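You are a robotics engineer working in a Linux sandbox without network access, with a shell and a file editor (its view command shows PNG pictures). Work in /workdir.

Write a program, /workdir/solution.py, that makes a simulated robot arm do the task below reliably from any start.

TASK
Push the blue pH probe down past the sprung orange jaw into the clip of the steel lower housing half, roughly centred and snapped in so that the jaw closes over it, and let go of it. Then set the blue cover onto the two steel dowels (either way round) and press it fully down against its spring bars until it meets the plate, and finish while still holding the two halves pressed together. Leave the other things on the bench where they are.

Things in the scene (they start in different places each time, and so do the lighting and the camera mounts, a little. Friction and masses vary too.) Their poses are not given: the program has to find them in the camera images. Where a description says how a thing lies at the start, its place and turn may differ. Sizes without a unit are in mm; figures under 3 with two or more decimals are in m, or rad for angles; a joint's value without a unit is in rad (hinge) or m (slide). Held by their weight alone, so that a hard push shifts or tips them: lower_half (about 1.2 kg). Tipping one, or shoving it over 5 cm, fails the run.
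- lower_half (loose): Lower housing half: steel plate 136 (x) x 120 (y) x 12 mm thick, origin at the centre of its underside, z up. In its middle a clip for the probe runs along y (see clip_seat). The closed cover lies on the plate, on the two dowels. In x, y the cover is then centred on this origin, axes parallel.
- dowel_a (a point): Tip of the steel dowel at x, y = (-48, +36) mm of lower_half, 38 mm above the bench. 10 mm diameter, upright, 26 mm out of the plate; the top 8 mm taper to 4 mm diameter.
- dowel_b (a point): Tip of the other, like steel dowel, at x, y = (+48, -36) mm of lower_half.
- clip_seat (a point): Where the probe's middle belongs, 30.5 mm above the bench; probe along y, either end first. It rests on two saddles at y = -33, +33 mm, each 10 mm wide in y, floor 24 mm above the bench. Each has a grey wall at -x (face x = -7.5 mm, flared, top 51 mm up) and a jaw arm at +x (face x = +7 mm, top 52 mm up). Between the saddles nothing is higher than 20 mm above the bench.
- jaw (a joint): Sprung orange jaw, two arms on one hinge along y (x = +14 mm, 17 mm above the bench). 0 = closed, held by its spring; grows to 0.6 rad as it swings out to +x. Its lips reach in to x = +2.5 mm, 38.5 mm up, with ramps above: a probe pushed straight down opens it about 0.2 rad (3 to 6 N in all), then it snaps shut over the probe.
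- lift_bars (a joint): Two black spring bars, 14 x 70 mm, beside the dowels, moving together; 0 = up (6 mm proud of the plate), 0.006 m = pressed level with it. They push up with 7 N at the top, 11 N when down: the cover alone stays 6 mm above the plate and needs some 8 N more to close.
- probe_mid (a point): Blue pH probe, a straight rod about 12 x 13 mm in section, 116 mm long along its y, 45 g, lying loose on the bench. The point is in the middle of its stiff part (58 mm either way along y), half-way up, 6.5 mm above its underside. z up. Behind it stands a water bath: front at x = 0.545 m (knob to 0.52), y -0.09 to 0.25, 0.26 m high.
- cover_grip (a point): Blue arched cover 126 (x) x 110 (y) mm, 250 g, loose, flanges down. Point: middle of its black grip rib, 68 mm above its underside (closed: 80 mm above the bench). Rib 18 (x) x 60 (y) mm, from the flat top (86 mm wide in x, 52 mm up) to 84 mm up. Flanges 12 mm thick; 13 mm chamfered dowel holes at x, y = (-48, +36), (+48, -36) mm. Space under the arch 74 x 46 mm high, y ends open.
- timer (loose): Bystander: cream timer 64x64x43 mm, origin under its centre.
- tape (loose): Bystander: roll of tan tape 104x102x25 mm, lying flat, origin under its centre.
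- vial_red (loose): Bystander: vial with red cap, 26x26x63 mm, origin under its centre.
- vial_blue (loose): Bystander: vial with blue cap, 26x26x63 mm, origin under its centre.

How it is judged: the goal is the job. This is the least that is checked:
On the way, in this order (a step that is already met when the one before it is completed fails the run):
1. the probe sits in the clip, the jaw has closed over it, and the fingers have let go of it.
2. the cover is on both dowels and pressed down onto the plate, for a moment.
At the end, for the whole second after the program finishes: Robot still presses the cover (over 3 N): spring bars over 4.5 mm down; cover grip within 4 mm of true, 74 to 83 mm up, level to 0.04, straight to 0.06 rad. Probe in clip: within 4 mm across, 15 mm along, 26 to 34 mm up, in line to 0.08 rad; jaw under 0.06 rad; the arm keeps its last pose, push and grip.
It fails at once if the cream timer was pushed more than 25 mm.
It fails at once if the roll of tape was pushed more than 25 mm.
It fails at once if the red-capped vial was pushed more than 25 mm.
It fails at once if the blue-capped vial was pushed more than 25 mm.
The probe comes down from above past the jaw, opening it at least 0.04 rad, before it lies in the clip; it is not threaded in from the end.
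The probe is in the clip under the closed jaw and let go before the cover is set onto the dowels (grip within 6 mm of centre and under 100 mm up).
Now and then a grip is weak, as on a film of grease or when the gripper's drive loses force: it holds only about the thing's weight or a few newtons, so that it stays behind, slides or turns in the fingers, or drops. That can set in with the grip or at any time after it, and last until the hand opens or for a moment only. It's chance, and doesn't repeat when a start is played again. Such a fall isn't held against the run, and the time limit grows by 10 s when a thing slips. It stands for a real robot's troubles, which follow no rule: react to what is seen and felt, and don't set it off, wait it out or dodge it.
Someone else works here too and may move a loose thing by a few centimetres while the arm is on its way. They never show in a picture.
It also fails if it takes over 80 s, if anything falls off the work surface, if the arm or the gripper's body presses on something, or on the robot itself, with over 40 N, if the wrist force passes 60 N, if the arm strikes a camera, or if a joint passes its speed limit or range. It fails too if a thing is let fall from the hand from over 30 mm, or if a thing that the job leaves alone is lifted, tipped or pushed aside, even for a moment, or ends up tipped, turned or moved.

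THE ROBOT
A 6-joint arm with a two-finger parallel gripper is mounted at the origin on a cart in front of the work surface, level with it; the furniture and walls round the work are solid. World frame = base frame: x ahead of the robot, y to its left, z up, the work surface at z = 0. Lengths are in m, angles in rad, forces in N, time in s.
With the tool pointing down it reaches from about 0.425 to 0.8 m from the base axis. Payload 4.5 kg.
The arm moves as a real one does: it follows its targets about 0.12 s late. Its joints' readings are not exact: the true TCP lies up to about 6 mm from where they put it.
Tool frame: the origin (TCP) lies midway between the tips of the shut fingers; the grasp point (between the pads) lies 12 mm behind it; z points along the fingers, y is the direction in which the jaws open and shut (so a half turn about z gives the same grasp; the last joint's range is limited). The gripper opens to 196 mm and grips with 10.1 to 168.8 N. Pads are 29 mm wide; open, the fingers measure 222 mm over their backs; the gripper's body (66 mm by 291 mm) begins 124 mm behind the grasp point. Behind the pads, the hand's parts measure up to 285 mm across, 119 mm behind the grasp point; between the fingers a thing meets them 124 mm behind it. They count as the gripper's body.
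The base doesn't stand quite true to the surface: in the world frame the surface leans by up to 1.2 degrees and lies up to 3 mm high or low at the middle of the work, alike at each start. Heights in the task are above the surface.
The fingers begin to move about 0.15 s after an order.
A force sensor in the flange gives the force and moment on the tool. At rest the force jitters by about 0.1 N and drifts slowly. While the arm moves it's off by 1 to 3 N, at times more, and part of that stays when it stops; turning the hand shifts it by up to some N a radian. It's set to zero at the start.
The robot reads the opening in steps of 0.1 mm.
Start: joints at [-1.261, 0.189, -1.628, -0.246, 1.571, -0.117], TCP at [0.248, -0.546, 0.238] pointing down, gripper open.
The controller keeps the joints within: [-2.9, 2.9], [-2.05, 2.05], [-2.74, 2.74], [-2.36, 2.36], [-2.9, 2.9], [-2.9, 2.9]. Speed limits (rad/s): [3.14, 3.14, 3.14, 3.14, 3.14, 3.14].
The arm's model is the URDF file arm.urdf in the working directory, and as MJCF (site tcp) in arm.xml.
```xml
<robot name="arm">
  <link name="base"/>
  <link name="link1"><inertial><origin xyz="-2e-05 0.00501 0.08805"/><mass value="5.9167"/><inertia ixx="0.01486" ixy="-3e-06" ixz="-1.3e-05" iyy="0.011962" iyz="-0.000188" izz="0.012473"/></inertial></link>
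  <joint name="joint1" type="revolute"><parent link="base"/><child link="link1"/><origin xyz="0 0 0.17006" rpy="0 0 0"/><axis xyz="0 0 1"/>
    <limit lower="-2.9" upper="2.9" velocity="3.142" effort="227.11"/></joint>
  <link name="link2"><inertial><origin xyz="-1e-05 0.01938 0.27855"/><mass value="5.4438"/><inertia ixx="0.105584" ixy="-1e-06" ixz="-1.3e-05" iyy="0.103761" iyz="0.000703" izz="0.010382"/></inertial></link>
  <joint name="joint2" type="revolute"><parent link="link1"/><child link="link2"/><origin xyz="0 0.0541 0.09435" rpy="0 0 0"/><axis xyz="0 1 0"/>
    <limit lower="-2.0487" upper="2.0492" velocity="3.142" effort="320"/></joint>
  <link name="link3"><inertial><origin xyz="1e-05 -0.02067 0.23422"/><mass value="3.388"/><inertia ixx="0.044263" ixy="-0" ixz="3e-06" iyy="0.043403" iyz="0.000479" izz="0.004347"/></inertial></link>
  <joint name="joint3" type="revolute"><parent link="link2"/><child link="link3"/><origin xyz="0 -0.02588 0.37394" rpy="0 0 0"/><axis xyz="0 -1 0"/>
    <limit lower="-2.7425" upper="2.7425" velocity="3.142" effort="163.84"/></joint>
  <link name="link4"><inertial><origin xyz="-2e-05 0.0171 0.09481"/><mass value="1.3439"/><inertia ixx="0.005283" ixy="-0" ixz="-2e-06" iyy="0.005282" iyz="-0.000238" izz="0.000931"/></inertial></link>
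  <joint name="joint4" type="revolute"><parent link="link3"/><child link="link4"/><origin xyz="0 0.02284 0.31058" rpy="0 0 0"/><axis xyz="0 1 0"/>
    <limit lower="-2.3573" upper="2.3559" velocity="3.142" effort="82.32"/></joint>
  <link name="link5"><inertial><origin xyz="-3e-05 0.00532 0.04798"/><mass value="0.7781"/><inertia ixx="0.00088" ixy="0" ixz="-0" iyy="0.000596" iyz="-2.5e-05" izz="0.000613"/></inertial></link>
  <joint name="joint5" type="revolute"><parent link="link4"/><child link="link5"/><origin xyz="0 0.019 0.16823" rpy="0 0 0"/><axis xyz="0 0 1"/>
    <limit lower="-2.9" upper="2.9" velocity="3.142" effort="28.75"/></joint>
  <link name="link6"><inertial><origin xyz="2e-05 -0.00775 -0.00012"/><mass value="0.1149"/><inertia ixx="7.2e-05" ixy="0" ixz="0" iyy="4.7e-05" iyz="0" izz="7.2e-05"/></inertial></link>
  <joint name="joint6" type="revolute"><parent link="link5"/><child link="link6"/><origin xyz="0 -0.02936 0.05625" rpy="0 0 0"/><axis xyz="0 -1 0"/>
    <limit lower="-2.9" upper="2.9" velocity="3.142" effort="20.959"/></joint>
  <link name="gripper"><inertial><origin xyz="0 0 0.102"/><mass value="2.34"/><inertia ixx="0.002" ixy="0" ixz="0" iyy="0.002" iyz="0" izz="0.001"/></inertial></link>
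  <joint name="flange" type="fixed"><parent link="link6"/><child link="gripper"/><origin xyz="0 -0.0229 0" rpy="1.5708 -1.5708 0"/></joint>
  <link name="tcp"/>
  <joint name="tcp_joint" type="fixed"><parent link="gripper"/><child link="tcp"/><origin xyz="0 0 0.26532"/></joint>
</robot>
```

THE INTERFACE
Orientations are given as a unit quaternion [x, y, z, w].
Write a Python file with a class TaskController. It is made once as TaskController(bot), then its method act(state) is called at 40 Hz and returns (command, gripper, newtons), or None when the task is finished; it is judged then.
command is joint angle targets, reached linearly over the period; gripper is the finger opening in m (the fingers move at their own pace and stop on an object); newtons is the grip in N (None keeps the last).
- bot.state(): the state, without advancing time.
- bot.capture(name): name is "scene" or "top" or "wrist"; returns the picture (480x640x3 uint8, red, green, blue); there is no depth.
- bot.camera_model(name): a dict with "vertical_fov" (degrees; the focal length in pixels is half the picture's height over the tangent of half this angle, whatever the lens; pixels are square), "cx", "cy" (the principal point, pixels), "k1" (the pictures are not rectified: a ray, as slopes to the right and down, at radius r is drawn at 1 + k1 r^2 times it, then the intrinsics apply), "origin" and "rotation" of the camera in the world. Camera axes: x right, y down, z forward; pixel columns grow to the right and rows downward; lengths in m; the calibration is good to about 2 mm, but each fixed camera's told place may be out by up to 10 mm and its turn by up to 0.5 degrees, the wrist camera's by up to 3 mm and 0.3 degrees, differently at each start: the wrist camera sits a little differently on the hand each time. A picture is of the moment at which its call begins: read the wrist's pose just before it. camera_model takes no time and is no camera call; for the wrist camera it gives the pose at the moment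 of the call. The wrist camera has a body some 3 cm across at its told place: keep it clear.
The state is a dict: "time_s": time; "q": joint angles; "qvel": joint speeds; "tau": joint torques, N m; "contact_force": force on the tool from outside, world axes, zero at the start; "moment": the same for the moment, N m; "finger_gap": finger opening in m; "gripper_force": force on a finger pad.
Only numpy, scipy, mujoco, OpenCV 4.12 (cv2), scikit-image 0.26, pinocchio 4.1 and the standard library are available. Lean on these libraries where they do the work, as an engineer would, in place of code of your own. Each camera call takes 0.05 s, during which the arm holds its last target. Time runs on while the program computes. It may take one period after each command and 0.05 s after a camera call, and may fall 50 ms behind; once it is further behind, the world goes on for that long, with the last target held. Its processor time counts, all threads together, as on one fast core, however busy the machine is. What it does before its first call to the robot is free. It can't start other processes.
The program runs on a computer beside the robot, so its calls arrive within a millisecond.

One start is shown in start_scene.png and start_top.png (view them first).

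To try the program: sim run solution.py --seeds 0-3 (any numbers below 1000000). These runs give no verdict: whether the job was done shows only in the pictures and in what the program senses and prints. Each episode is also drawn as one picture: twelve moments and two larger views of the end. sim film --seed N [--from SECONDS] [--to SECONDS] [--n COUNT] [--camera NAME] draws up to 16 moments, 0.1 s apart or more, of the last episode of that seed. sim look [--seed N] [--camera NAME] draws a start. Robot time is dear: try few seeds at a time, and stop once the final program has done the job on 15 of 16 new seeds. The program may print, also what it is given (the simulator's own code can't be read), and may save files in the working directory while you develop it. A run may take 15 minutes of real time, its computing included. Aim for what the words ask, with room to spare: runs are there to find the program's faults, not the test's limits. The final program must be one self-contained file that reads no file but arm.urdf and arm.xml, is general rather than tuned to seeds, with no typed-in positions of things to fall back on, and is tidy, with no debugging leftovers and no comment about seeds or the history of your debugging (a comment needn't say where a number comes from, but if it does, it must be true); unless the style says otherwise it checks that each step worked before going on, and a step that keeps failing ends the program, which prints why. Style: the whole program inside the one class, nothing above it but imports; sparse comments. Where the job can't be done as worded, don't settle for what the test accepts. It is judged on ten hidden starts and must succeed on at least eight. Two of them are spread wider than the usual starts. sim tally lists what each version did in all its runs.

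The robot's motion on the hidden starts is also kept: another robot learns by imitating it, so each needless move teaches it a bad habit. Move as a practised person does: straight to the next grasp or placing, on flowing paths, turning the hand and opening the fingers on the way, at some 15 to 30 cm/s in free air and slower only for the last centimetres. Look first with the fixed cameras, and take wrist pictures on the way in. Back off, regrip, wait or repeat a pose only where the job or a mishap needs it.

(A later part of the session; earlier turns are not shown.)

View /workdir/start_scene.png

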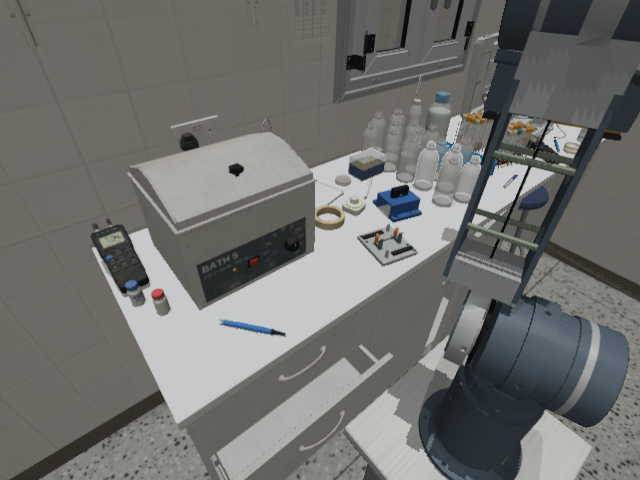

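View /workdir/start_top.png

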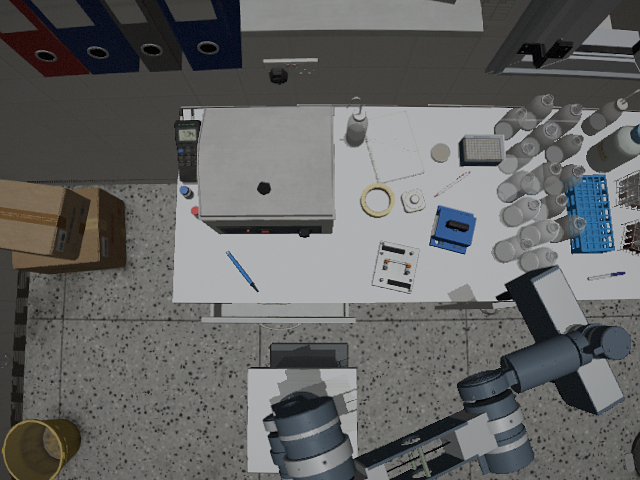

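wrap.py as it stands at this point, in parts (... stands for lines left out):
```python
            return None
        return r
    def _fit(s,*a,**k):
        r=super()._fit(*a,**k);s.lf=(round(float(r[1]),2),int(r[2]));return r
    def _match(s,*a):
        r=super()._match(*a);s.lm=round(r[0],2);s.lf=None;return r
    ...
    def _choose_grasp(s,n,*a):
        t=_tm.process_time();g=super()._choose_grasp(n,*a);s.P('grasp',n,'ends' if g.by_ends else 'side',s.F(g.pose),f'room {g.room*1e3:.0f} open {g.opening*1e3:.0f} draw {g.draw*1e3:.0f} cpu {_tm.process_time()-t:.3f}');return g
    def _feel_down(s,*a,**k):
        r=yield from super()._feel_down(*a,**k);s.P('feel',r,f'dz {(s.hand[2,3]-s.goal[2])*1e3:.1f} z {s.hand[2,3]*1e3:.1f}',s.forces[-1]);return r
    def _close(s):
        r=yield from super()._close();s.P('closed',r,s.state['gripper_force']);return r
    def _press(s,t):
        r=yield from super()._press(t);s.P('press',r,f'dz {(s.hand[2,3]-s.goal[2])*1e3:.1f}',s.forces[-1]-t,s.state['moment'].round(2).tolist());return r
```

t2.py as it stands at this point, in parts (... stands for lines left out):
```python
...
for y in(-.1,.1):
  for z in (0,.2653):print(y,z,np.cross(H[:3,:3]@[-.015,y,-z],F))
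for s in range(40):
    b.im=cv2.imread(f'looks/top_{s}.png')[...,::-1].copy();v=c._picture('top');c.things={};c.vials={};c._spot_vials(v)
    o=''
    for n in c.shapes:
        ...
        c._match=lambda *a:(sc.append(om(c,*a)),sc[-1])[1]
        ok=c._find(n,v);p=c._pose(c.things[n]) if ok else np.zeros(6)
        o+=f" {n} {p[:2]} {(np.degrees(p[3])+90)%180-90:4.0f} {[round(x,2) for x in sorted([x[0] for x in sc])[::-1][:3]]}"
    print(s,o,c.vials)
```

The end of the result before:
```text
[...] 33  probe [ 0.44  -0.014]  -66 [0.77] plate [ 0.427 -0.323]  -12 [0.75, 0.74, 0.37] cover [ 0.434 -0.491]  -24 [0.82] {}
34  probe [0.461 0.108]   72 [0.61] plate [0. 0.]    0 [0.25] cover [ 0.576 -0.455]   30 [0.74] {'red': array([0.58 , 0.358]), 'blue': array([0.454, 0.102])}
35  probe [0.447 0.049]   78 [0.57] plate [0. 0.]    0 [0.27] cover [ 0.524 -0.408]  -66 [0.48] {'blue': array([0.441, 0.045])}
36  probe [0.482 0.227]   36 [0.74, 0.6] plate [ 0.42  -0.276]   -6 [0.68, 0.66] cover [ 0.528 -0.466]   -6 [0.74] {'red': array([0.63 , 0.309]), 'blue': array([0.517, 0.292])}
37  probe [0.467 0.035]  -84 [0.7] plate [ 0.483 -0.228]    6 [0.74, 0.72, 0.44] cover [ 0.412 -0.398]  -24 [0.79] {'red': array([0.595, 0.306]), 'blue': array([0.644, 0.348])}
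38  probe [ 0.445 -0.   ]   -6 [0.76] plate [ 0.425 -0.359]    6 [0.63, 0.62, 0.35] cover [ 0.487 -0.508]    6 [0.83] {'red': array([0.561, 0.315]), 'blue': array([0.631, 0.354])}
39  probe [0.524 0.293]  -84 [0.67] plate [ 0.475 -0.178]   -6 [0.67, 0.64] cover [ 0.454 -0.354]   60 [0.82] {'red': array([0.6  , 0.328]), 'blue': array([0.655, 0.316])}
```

```bash
cd /workdir; cat > t3.py <<'E'
import pickle,time,sys,cv2,numpy as np
from solution import TaskController as T
D=pickle.load(open('d/p1.pkl','rb'))
class Bot:
    def camera_model(s,n):return D[n][1]
    def capture(s,n):return s.im
b=Bot();c=T(b);o=[]
for s in map(int,sys.argv[1:]):
    b.im=cv2.imread(f'looks/top_{s}.png')[...,::-1].copy();v=c._picture('top')
    m=np.dstack([v.masks[k]*255 for k in('red','dark','blue')])
    o.append(cv2.resize(np.hstack([b.im[170:310,160:520],m[170:310,160:520]]),None,fx=2.6,fy=2.6,interpolation=cv2.INTER_NEAREST))
cv2.imwrite('m.png',np.vstack(o)[...,::-1])
E
python t3.py 20 25 34 35 10
```

View /workdir/m.png

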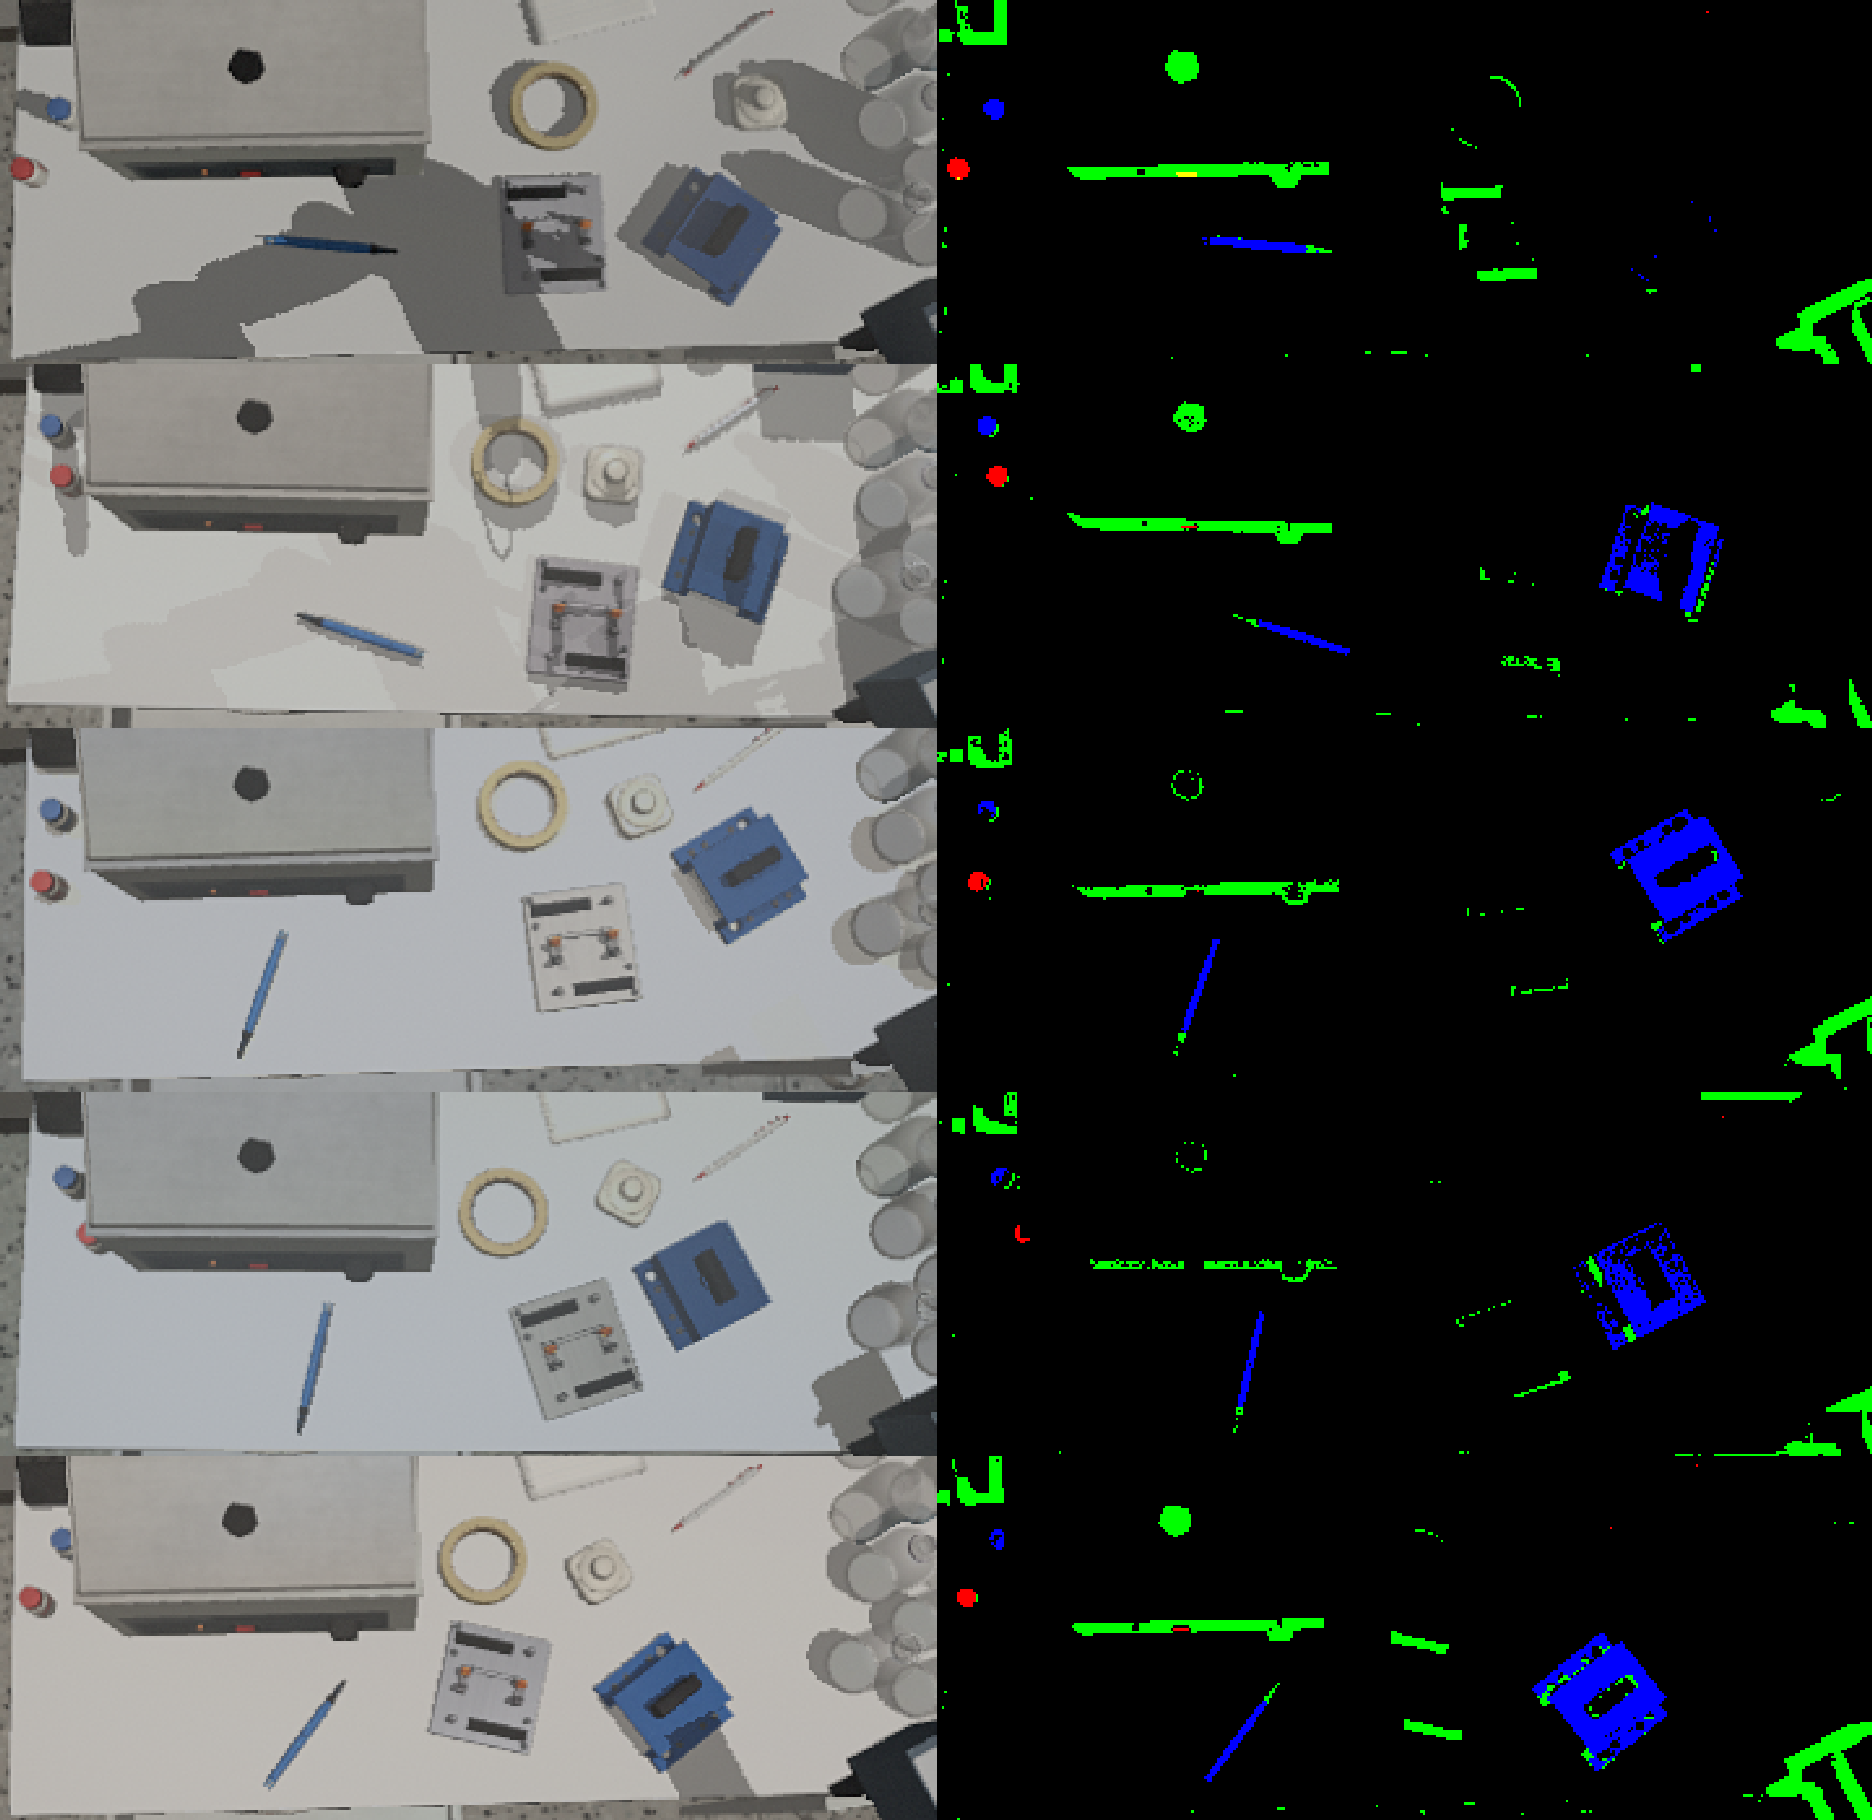

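```bash
cd /workdir; cat > ed.py <<'E'
s=open('solution.py').read()
def R(a,b):
    global s
    assert s.count(a)==1,(s.count(a),a)
    s=s.replace(a,b)
def M(name,new):
    """replace a whole method"""
    global s
    import re
    m=re.search(r'^    def '+name+r'\(.*?(?=^    def |^    @|^    # ----|\Z)',s,re.S|re.M);assert m,name
    s=s[:m.start()]+(new.strip('\n')+'\n\n' if new else '')+s[m.end():]
def W():open('solution.py','w').write(s.rstrip('\n')+'\n')
E
python - <<'E'
from ed import *
R('''        "probe": dict(colour="blue", level=0.0, rest=0.0065, area=(600, 3500),
                      boxes=[[(-5.5, -56.3, -1), (5.5, 56.3, 1)]], gaps=[]),
''','')
R('''(9, 30, 82)]]),
''','''(9, 30, 82)]]),
        "probe": dict(colour="blue", level=0.0, rest=0.0065, area=(500, 3500),
                      boxes=[[(-5.5, -56.3, -1), (5.5, 56.3, 1)]], gaps=[]),
''')
R("area=(400, 2500)","area=(400, 4000)")
R("self.things, self.vials = {}, {}","self.things, self.height_doubt, self.vials = {}, {}, {}")
R("""        self.forces = deque(maxlen=10)
""","""        self.wrenches = deque(maxlen=10)
""")
R("""self.forces.append(np.array(state["contact_force"]))""","""self.force = np.array(state["contact_force"])
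        self.wrenches.append(np.r_[self.force, state["moment"]])""")
R("""        self._survey()
""","""        self._survey()
        yield from self._glance("probe", self._apply(self.things["plate"], self.shapes["plate"].corners.mean(1)))
""")
M('_survey','''
    def _survey(self):
        top = self._picture("top")
        self._calibrate_mount(self._picture("wrist"))
        for name in self.shapes:
            if not (self._find(name, top) or self._find(name, self._picture("scene"))):
                raise RuntimeError(f"the {name} is not to be seen")
        self._spot_vials(top)

    def _glance(self, name, points):
        """Sets off for a thing and pictures the lower half in passing, once `points` come into sight."""
        grasp = self._choose_grasp(name)
        self.route = self._travel(self._off(grasp.pose, *self.WAYS[name][0][:2]))
        while self.route and self.hand[1, 3] < points[:, 1].max() + 0.08:
            if self.hand[2, 3] > 0.075:
                self.opening = grasp.opening
                if self._in_sight(points):
                    view = yield from self._picture_on_the_move()
                    self._track("plate", view)
                    return view
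            yield
        return None
''')
R('''    BATH = [''','''    # Last stretch to a goal: (back, up, speed), then the distances from it at which to look.
    WAYS = {
        "probe": [(0.03, 0.12, 0.28), (0.008, 0.055, 0.16), (0, 0.022, 0.09), (0, 0.006, 0.035)],
        "clip": [(0.02, 0.085, 0.28), (0, 0.05, 0.13), (0, 0.026, 0.07)],
        "cover": [(0.03, 0.085, 0.28), (0, 0.055, 0.14), (0, 0.018, 0.09), (0, 0.005, 0.035)],
        "dowels": [(0.075, 0.056, 0.28), (0.025, 0.054, 0.16), (0, 0.048, 0.1), (0, 0.03, 0.05)],
    }
    LOOKS = {"probe": (0.2, 0.12, 0.06), "clip": (0.16, 0.1, 0.062), "cover": (0.13, 0.085, 0.055),
             "dowels": (0.13, 0.075)}

    BATH = [''')
M('_pick','''
    def _pick(self, name):
        """Grips the thing; returns what went wrong, if anything."""
        self.grasp = self._choose_grasp(name)
        self.opening, self.grip = self.grasp.opening, 25.0 if name == "probe" else 60.0

        def look(view):
            if not self._track(name, view):
                return None
            self._spot_vials(view)
            self.grasp = self._choose_grasp(name, self.grasp)
            self.opening = self.grasp.opening
            return self.grasp.pose

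        trouble = yield from self._approach(self.grasp.pose, name, look)
        if trouble:
            return f"{trouble} on the way to the {name}"
        grasp = self.grasp
        if (yield from self._feel_down(0.0 if grasp.perched else 0.014, 3.0, self._tare())):
            early = self.hand[2, 3] - self.goal[2]
            self._halt_at(self.hand[2, 3] + 0.0006)
            if early > 0.010:
                return f"the fingers landed on something at the {name}"
            self.things[name][2, 3] += early
        self.route = [(self.lead - [grasp.draw, 0, 0, 0, 0, 0], 0.06)]
        gap = yield from self._close()
        if abs(gap - grasp.width) > 0.004:
            return f"the fingers closed to {gap * 1000:.0f} mm on the {name}"
        if self.state["gripper_force"] < 0.5 * self.grip:
            return f"the grip on the {name} is weak"
        self.held = SimpleNamespace(name=name, frame=grasp.frame.copy())
        return None
''')
M('_as_gripped','')
M('_clip_probe','''
    def _clip_probe(self):
        trouble = yield from self._carry("clip")
        if trouble:
            return trouble
        self.route = [(self._off(self.goal, 0, 0.005), 0.028)]
        stopped = yield from self._feel_down(0.005, 11.0, self._tare())
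        self._halt_at(self.hand[2, 3])
        self.things["probe"] = self.hand @ self.held.frame
        yield from self._let_go()
        if not stopped or not -0.0035 < self.target[2] - self.goal[2] < 0.006:
            return "the probe did not come to rest on the saddles"
        self.height_doubt["probe"] = 0.015
        view = yield from self._glance("cover", self._apply(self.things["probe"], np.array([[0, -0.06, 0], [0, 0.06, 0]])))
        if view and not (self._track("probe", view) and self._seated()):
            return "the probe is not down in the clip"
        return None
''')
M('_check_clip','')
M('_close_cover','''
    def _close_cover(self):
        for _ in range(3):
            trouble = yield from self._carry("dowels")
            if trouble:
                return trouble
            tare = self._tare()
            self.route = [(self._off(self.goal, 0, 0.008), 0.028)]
            yield from self._feel_down(0.0, 14.0, tare)
            if self.hand[2, 3] - self.goal[2] < 0.012 and (yield from self._press(tare)):
                return None
            if not self._holding():
                return "the cover slipped out of the fingers"
            print(f"{self.state['time_s']:.1f} s: the cover did not go down, looking again")
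            self._halt_at(self.hand[2, 3] + 0.001)
        raise RuntimeError("the cover does not go down on the dowels")
''')
M('_press','''
    def _press(self, tare):
        """Presses, tilting the cover until it bears evenly; true if it is then steadily down."""
        self._halt_at(max(self.target[2], self.hand[2, 3] - 0.001))
        cover, tilt, steady = self._frame(self.target) @ self.held.frame, np.zeros(3), 0
        for tick in range(int(5 / self.DT)):
            force, moment = np.split(self.wrenches[-1] - tare, 2)
            flange = self._apply(self.hand, np.array([0, 0, 0.26532]))
            moment = (moment + np.cross(flange - cover[:3, 3], force)) * [1, 1, 0]
            error = self.PRESS_FORCE - force[2]
            cover[2, 3] -= self.DT * (0.0003 * error + 0.0006 * max(0, error - 10))
            tilt = np.clip(tilt + 0.03 * self.DT * moment, -0.025, 0.025)
            tilted = cover.copy()
            tilted[:3, :3] = Rotation.from_rotvec(tilt).as_matrix() @ cover[:3, :3]
            self._halt(self._pose(tilted @ np.linalg.inv(self.held.frame)))
            even = np.linalg.norm(moment) < 0.3 or tick * self.DT > 2.5
            steady = steady + 1 if abs(error) < 3 and even else 0
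            if steady > 10:
                return self.hand[2, 3] - self.goal[2] < 0.0045 and self._holding()
            yield
        return False
''')
M('_carry','''
    def _carry(self, stage):
        """Brings the held thing over its place on the lower half."""
        name = self.held.name
        turn = self._choose_turn(name, self.held.frame, self.target)[1]

        def look(view):
            self._track_held(view)
            return self._place_pose(name, self.held.frame, turn) if self._track("plate", view) else None

        trouble = yield from self._approach(self._place_pose(name, self.held.frame, turn), stage, look)
        return trouble and f"{trouble} while carrying the {name}"
''')
R("yield from self._feel_down(self.hand[2, 3] + 0.01, 0.028, 5.0)","yield from self._feel_down(self.hand[2, 3] + 0.01, 5.0, self._tare(), 0.028)")
M('_approach','''
    def _approach(self, goal, stage, look):
        """Flies to the goal, correcting it by `look` at wrist pictures; returns what went wrong."""
        way, looks = self.WAYS[stage], list(self.LOOKS[stage])
        self.goal, seen, detours, last_look = goal, False, 0, -np.inf

        def set_course(first):
            legs = [(self._off(self.goal, back, up), speed) for back, up, speed in way[first:] + [(0, -0.004, self.FEEL_SPEED)]]
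            self.route = self._travel(legs[0][0]) + legs[1:]

        set_course(0)
        while looks or self.target[2] > self.goal[2] + way[-1][1] + 0.003:
            if self.held and not self._holding():
                return "a slip"
            if np.linalg.norm(self.force - self.wrenches[0][:3]) > 12:
                self._halt(self._off(self._pose(self.hand), 0, 0.004))
                yield from self._wait(0.2)
                return "a bump"
            distance = np.linalg.norm(self.hand[:3, 3] - self.goal[:3])
            if len(looks) > 1 and distance < looks[1]:
                looks.pop(0)
            if looks and distance < looks[0] and self.state["time_s"] > last_look + 0.2:
                reach, last_look = looks.pop(0), self.state["time_s"]
                goal = look((yield from self._picture_on_the_move()))
                if goal is not None:
                    change, self.goal, seen = goal - self.goal, goal, True
                    legs_before = len(self.route) - len(way) - 1
                    new_grasp = abs(change[3]) > 0.6
                    if new_grasp or legs_before < -1 and (np.linalg.norm(change[:2]) > 0.007 or abs(change[3]) > 0.12):
                        self._halt(self.target)
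                        set_course(0 if self.held or new_grasp else 1)
                        looks, detours = looks or [reach + 0.01], detours + 1
                    else:
                        self.route = [(pose + change * (i >= legs_before), speed) for i, (pose, speed) in enumerate(self.route)]
                        self.lead = self.lead + change * (legs_before < 0)
                if not looks and not seen or detours > 4:
                    return "no clear sight"
            yield
        return None
''')
M('_travel','''
    def _travel(self, end):
        """Route to `end`: up, across and round the bath, as low and direct as there is room for."""
        start, best = self.lead, None
        opening = max(self.opening, 0.11 if self.held else 0.0)
        if np.linalg.norm(end[:2] - start[:2]) < 0.06 and abs(end[3] - start[3]) < 0.4 and start[2] > end[2] - 0.03:
            return [(end, 0.15)]
        shares = np.linspace(0, 1, 15)[1:-1, None]
        for high, lane in itertools.product((False, True), (1.0, 0.47, 0.44, 0.41)):
            first = np.r_[start[:2], max(start[2], 0.17 if high else min(end[2], 0.12) - 0.012), start[3:]]
            last = np.r_[end[:2], max(end[2], 0.17 * high), end[3:]]
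            poses = first + shares * (last - first)
            beside_bath = np.maximum(0, np.maximum(-0.13 - poses[:, 1], poses[:, 1] - 0.29))
            poses[:, 0] = np.minimum(poses[:, 0], lane + 0.5 * beside_bath + 0.4 * np.abs(shares[:, 0] - 0.5) ** 4)
            poses = [self._within_reach(pose) for pose in poses]
            room = min(self._room(pose, opening, reach=False) for pose in poses)
            if best is None or room > best[0] + 0.002:
                best = room, [first, *poses, last, end]
            if room > 0.02:
                break
        return [(pose, 0.22 if i == 0 else self.FREE_SPEED) for i, pose in enumerate(best[1])]

    def _within_reach(self, pose):
        """Leans the hand less, or keeps it farther out, where the elbow would fold too far."""
        pose = pose.copy()
        for _ in range(25):
            if self._joints(self._frame(pose))[2] > -2.68:
                break
            pose[4:] *= 0.9
            pose[:2] *= 1.002
        return pose
''')
M('_feel_down','''
    def _feel_down(self, depth, limit, tare, speed=FEEL_SPEED):
        """Sinks to `depth` below the goal; true if a force of `limit` came first."""
        self.route = [leg for leg in self.route if self.goal[2] < leg[0][2] < self.lead[2]]
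        self.route.append((self._off(self.goal, 0, -depth), speed))
        while self.route or self.target[2] > self.lead[2] + 0.0003:
            force = self.force - tare[:3]
            if force[2] > limit or np.linalg.norm(force) > limit + 12:
                return True
            yield
        return False
''')
R("np.median(self.forces, axis=0)","np.median(self.wrenches, axis=0)")
R('''    def _settle(self):''','''    def _halt_at(self, height):
        self._halt(np.r_[self.target[:2], height, self.target[3:]])

    def _settle(self):''')
R('''        self.catch_up = 1
        yield
        self.catch_up = 1
''','''        """Runs a period ahead before the picture and after it, to make up for the pause."""
        self.catch_up = 1
        yield
        self.catch_up = 1
''')
R('''        size = 41 if view.wrist else 11
        is_blue = blue - red > 0.22 * (blue + red) + 6
        is_dark = (grey < 0.38 * cv2.dilate(grey, np.ones((size, size), np.uint8))) & ~is_blue
        view.levels = {"blue": blue - red, "dark": -grey}
''','''        surround = cv2.morphologyEx(grey, cv2.MORPH_CLOSE, np.ones((45, 45) if view.wrist else (11, 11), np.uint8),
                                    borderType=cv2.BORDER_CONSTANT, borderValue=255)
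        is_blue = blue - red > 0.1 * (blue + red) + 8
        is_dark = (grey < 0.72 * surround) & ~is_blue
        view.levels = {"blue": blue - red, "dark": -np.log(grey + 25)}
''')
M('_spot_vials','''
    def _spot_vials(self, view):
        for colour in ("red", "blue"):
            for spot in self._blobs(view, colour, 0.058, (300, 1000)):
                across, along, _ = np.abs(self._apply(np.linalg.inv(self.things["probe"]), spot))
                known = self.vials.get(colour, spot[:2])
                if spot[1] > 0 and (across > 0.025 or along > 0.075) and np.linalg.norm(spot[:2] - known) < 0.05:
                    self.vials[colour] = spot[:2]
''')
M('_find','''
    def _find(self, name, view):
        """Looks for the thing anywhere in the picture."""
        shape, best = self.shapes[name], (0.35, None)
        clear = self._without(view, "cover", self.things["cover"]) if name == "probe" else view.open
        for spot in self._blobs(view, shape.colour, shape.rest + shape.level, shape.area):
            guess = self._shift(*spot[:2], shape.rest)
            match = self._match(shape, view, clear, guess, 0.06 if name == "plate" else 0.03, np.arange(30) * np.pi / 30)
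            best = max(best, match, key=lambda m: m[0])
        if best[1] is None:
            return False
        self.things[name], self.height_doubt[name] = best[1], 0.008
        return not view.wrist or self._track(name, view)

    def _without(self, view, name, frame):
        """The open part of the picture, less what the named thing covers."""
        clear = view.open.copy()
        self._paint(clear, self._project(view, self._apply(frame, self.shapes[name].corners)), 0)
        return cv2.erode(clear, np.ones((7, 7), np.uint8))
''')
M('_track','''
    def _track(self, name, view):
        """Updates a thing on the bench from a wrist picture, near where it was last seen."""
        shape = self.shapes[name]
        clear = self._without(view, self.held.name, view.hand @ self.held.frame) if self.held else view.open
        score, frame = self._match(shape, view, clear, self.things[name], 0.06, np.arange(-5, 6) * 0.09)
        fit = score > 0.15 and self._fit(shape, view, clear, frame, [0.02, 0.02, self.height_doubt[name], 1e-4, 1e-4, 0.2])
        if not fit or fit.support < 0.6 or fit.count < 30:
            return False
        self.things[name], self.height_doubt[name] = fit.frame, np.hypot(fit.height_doubt, 0.001)
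        return True
''')
R('''        frame, support, count = self._fit(self.shapes[name], view, view.open, view.hand @ self.held.frame, spread, 20)
        if support > 0.6 and count > 15:
            self.held.frame = np.linalg.inv(view.hand) @ frame
''','''        fit = self._fit(self.shapes[name], view, view.open, view.hand @ self.held.frame, spread, 20)
        if fit and fit.support > 0.6 and fit.count > 15:
            self.held.frame = np.linalg.inv(view.hand) @ fit.frame
''')
R('''        frame, support, _ = self._fit(shape, view, np.ones_like(view.open), view.hand,
                                      [0.003, 0.003, 0.003, 1e-4, 1e-4, 0.005], 12)
        if support > 0.5:
            self.mount_fix = np.linalg.inv(frame) @ view.hand
''','''        fit = self._fit(shape, view, np.ones_like(view.open), view.hand, [0.003, 0.003, 0.003, 1e-4, 1e-4, 0.005], 12)
        if fit and fit.support > 0.5:
            self.mount_fix = np.linalg.inv(fit.frame) @ view.hand
''')
R("edges: (frame, share of outline found, points).","edges; None if too little of it shows.")
import ed
ed.s=ed.s.replace("return guess, 0.0, 0","return None")
R('''                normal = jacobian.T * weights
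                step = np.linalg.solve(normal @ jacobian + np.diag(spread ** -2), normal @ errors - moved / spread ** 2)
''','''                weighted = jacobian.T * weights
                covariance = np.linalg.inv(weighted @ jacobian + np.diag(spread ** -2))
                step = covariance @ (weighted @ errors - moved / spread ** 2)
''')
R("return frame, count / len(found), count","return SimpleNamespace(frame=frame, support=count / len(found), count=count, height_doubt=covariance[2, 2] ** 0.5)")
R('''        valid = (mask[:, :-8] > mask[:, 8:]) & (clear[:, :-8] & clear[:, 8:] > 0)
''','''        valid = drop > 0.12 if colour == "dark" else mask[:, :-8] > mask[:, 8:]
        valid &= clear[:, :-8] & clear[:, 8:] > 0
''')
W()
w=open('wrap.py').read()
w=w.replace("s.lf=(round(float(r[1]),2),int(r[2]))","s.lf=r and (round(float(r.support),2),int(r.count),round(float(r.height_doubt)*1e3,1))").replace("s.forces[-1]-t,s.state['moment'].round(2).tolist()","s.force-t[:3],'tilt',np.degrees(s.target[4:]).round(2).tolist()").replace("s.forces[-1]","s.force")
open('wrap.py','w').write(w)
E
sed -i 's/c.vials={};c._spot_vials(v)/c.vials={}/; s/    print(s,o,c.vials)/    c._spot_vials(v);print(s,o,[(k[0],*x.round(2).tolist()) for k,x in c.vials.items()])/' t2.py; python t2.py | tail -40; python t3.py 20 25 34 35 10
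```

View /workdir/m.png

```text
0  plate [ 0.474 -0.288]  -24 [0.74, 0.74, 0.73] cover [ 0.447 -0.508]    6 [0.83] probe [0.41 0.26]  -42 [0.81, 0.17] [('r', 0.59, 0.3), ('b', 0.66, 0.33)]
1  plate [ 0.455 -0.225]   18 [0.76, 0.74, 0.74] cover [ 0.608 -0.359]   48 [0.86] probe [0.482 0.217]  -42 [0.8, 0.17] [('r', 0.61, 0.37), ('b', 0.67, 0.36)]
2  plate [ 0.498 -0.268]  -18 [0.74, 0.74, 0.73] cover [ 0.578 -0.445]  -48 [0.84] probe [0.431 0.207]    0 [0.8, 0.17] [('r', 0.58, 0.3), ('b', 0.64, 0.32)]
3  plate [ 0.487 -0.31 ]    0 [0.73, 0.72, 0.72] cover [ 0.557 -0.464]    6 [0.83] probe [0.469 0.077]   54 [0.75, 0.16] [('r', 0.62, 0.34), ('b', 0.68, 0.33)]
4  plate [ 0.459 -0.276]  -18 [0.79, 0.79, 0.78] cover [ 0.443 -0.452]   18 [0.85] probe [0.438 0.03 ]  -30 [0.79, 0.64] [('r', 0.55, 0.36), ('b', 0.64, 0.33)]
5  plate [ 0.48 -0.26]   -6 [0.74, 0.7, 0.69] cover [ 0.534 -0.449]   24 [0.84] probe [0.522 0.225]   -6 [0.73, 0.58, 0.18] [('b', 0.66, 0.35)]
6  plate [ 0.477 -0.161]   -6 [0.75, 0.75, 0.74] cover [ 0.472 -0.349]  -66 [0.8] probe [0.548 0.243]  -12 [0.78, 0.22] [('r', 0.63, 0.36), ('b', 0.69, 0.31)]
7  plate [ 0.488 -0.16 ]  -12 [0.76, 0.75, 0.75] cover [ 0.549 -0.364]   30 [0.86] probe [0.535 0.27 ]  -36 [0.79, 0.18] [('r', 0.47, 0.34), ('b', 0.66, 0.36)]
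8  plate [ 0.434 -0.208]   12 [0.79, 0.79, 0.41] cover [ 0.488 -0.409]   30 [0.83] probe [0.416 0.125]   -6 [0.74, 0.18] [('r', 0.56, 0.32), ('b', 0.62, 0.36)]
9  plate [ 0.433 -0.313]    6 [0.74, 0.74, 0.73] cover [ 0.498 -0.479]   42 [0.82] probe [0.424 0.263]  -42 [0.82, 0.17] [('r', 0.6, 0.34), ('b', 0.68, 0.29)]
10  plate [ 0.484 -0.158]  -12 [0.75, 0.72, 0.4] cover [ 0.462 -0.358]   36 [0.84] probe [0.427 0.066]   54 [0.74] [('r', 0.59, 0.37), ('b', 0.66, 0.34)]
11  plate [ 0.434 -0.228]  -24 [0.76, 0.73, 0.73] cover [ 0.429 -0.482]   18 [0.81] probe [0.382 0.16 ]   12 [0.79, 0.62, 0.16] [('r', 0.55, 0.34), ('b', 0.64, 0.32)]
12  plate [ 0.43  -0.264]  -18 [0.76, 0.75, 0.75] cover [ 0.601 -0.306]    6 [0.79] probe [0.497 0.101]  -12 [0.8, 0.61, 0.17] [('r', 0.59, 0.34), ('b', 0.66, 0.33)]
13  plate [ 0.561 -0.18 ]  -12 [0.76, 0.75, 0.41] cover [ 0.433 -0.403]  -84 [0.81] probe [0.441 0.309]  -42 [0.8, 0.23] [('r', 0.59, 0.34), ('b', 0.67, 0.31)]
14  plate [ 0.421 -0.265]   12 [0.76, 0.76, 0.75] cover [ 0.539 -0.413]  -54 [0.86] probe [0.502 0.244]  -42 [0.81] [('r', 0.57, 0.36)]
15  plate [ 0.464 -0.176]  -18 [0.74, 0.74, 0.39] cover [ 0.461 -0.421]  -24 [0.8] probe [0.438 0.022]   42 [0.76, 0.22] [('b', 0.66, 0.31)]
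16  plate [ 0.457 -0.195]   -6 [0.76, 0.76, 0.76] cover [ 0.479 -0.41 ]   36 [0.84] probe [0.478 0.06 ]   36 [0.74] [('r', 0.63, 0.3)]
17  plate [ 0.463 -0.302]   -6 [0.76, 0.76, 0.75] cover [ 0.519 -0.469]   12 [0.77] probe [0.488 0.098]   42 [0.76, 0.23, 0.16] [('r', 0.64, 0.32), ('b', 0.68, 0.37)]
18  plate [ 0.468 -0.225]  -18 [0.79, 0.77, 0.35] cover [ 0.459 -0.418]   78 [0.8] probe [0.412 0.181]  -42 [0.79, 0.16] [('r', 0.57, 0.35), ('b', 0.64, 0.31)]
19  plate [ 0.459 -0.216]  -18 [0.78, 0.78, 0.77] cover [ 0.442 -0.46 ]    0 [0.79] probe [0.436 0.125]  -36 [0.78] [('r', 0.56, 0.32), ('b', 0.64, 0.36)]
20  plate [ 0.479 -0.228]    0 [0.71, 0.7, 0.68] cover [ 0.473 -0.416]   54 [0.51] probe [0.474 0.039]   -6 [0.79, 0.17] [('r', 0.56, 0.38), ('b', 0.63, 0.34)]
21  plate [ 0.445 -0.211]  -18 [0.8, 0.79, 0.78] cover [ 0.454 -0.397]  -66 [0.82] probe [0.452 0.292]   90 [0.71, 0.16] [('b', 0.66, 0.35)]
22  plate [ 0.435 -0.199]    6 [0.76, 0.75, 0.73] cover [ 0.488 -0.354]  -90 [0.84] probe [0.48  0.289]   -6 [0.85, 0.64, 0.17] [('r', 0.59, 0.36), ('b', 0.66, 0.33)]
23  plate [ 0.472 -0.167]  -18 [0.77, 0.75, 0.74] cover [ 0.575 -0.334]   54 [0.82] probe [0.563 0.34 ]   42 [0.79, 0.51] [('r', 0.61, 0.37)]
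24  plate [ 0.451 -0.303]    0 [0.73, 0.72, 0.7] cover [ 0.444 -0.511]  -84 [0.77] probe [0.515 0.077]   36 [0.74, 0.16] [('r', 0.61, 0.36), ('b', 0.69, 0.31)]
25  plate [ 0.452 -0.263]   -6 [0.69, 0.67, 0.67] cover [ 0.516 -0.438]   66 [0.75] probe [ 0.438 -0.013]  -18 [0.79, 0.22, 0.16] [('r', 0.63, 0.34), ('b', 0.69, 0.35)]
26  plate [ 0.496 -0.292]    6 [0.78, 0.77, 0.39] cover [ 0.525 -0.454]   18 [0.85] probe [0.481 0.157]   72 [0.8, 0.16] [('r', 0.61, 0.33), ('b', 0.67, 0.33)]
27  plate [ 0.504 -0.179]  -12 [0.73, 0.72, 0.71] cover [ 0.454 -0.364]   30 [0.83] probe [0.516 0.218]    0 [0.76, 0.58, 0.18] [('r', 0.6, 0.33), ('b', 0.67, 0.33)]
28  plate [ 0.46  -0.263]  -18 [0.8, 0.79, 0.79] cover [ 0.541 -0.447]   60 [0.86] probe [0.445 0.175]    0 [0.84, 0.17] [('r', 0.56, 0.34), ('b', 0.65, 0.38)]
29  plate [ 0.439 -0.196]  -12 [0.8, 0.78, 0.78] cover [ 0.508 -0.45 ]  -30 [0.84] probe [ 0.416 -0.004]   48 [0.73, 0.58, 0.17] [('r', 0.6, 0.34), ('b', 0.65, 0.32)]
30  plate [ 0.433 -0.231]    0 [0.77, 0.71, 0.71] cover [ 0.473 -0.423]  -54 [0.84] probe [0.46  0.154]  -66 [0.79] [('r', 0.62, 0.32)]
31  plate [ 0.459 -0.257]   -6 [0.74, 0.72, 0.72] cover [ 0.53  -0.412]  -78 [0.84] probe [0.485 0.105]   42 [0.77, 0.51, 0.18] [('r', 0.59, 0.34), ('b', 0.66, 0.37)]
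32  plate [ 0.45  -0.146]   -6 [0.73, 0.73, 0.72] cover [ 0.456 -0.311]    6 [0.84] probe [0.383 0.281]   -6 [0.84, 0.65, 0.17] [('r', 0.57, 0.33), ('b', 0.67, 0.38)]
33  plate [ 0.428 -0.321]  -12 [0.74, 0.74, 0.74] cover [ 0.435 -0.491]  -24 [0.82] probe [ 0.442 -0.013]  -66 [0.8, 0.72] [('r', 0.56, 0.3), ('b', 0.63, 0.3)]
34  plate [ 0.495 -0.264]    6 [0.79, 0.77, 0.77] cover [ 0.578 -0.457]   30 [0.84] probe [0.46  0.108]   72 [0.76, 0.18] [('r', 0.58, 0.36), ('b', 0.66, 0.35)]
35  plate [ 0.451 -0.254]   18 [0.74, 0.73, 0.35] cover [ 0.523 -0.408]  -66 [0.78] probe [0.448 0.048]   78 [0.76, 0.23, 0.17] [('b', 0.66, 0.33)]
36  plate [ 0.418 -0.278]   -6 [0.77, 0.77, 0.77] cover [ 0.529 -0.467]   -6 [0.8] probe [0.483 0.226]   36 [0.81, 0.17] [('r', 0.63, 0.31), ('b', 0.52, 0.29)]
37  plate [ 0.484 -0.226]    6 [0.81, 0.81, 0.55] cover [ 0.412 -0.398]  -24 [0.82] probe [0.467 0.035]  -84 [0.76, 0.55, 0.18] [('r', 0.6, 0.31), ('b', 0.64, 0.35)]
38  plate [ 0.424 -0.357]    0 [0.71, 0.71, 0.69] cover [ 0.487 -0.508]    6 [0.85] probe [0.445 0.007]   -6 [0.73, 0.17] [('r', 0.56, 0.31), ('b', 0.63, 0.35)]
39  plate [ 0.476 -0.181]   -6 [0.74, 0.74, 0.72] cover [ 0.454 -0.354]   54 [0.83] probe [0.524 0.293]  -84 [0.74, 0.18] [('r', 0.6, 0.33), ('b', 0.65, 0.32)]
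```

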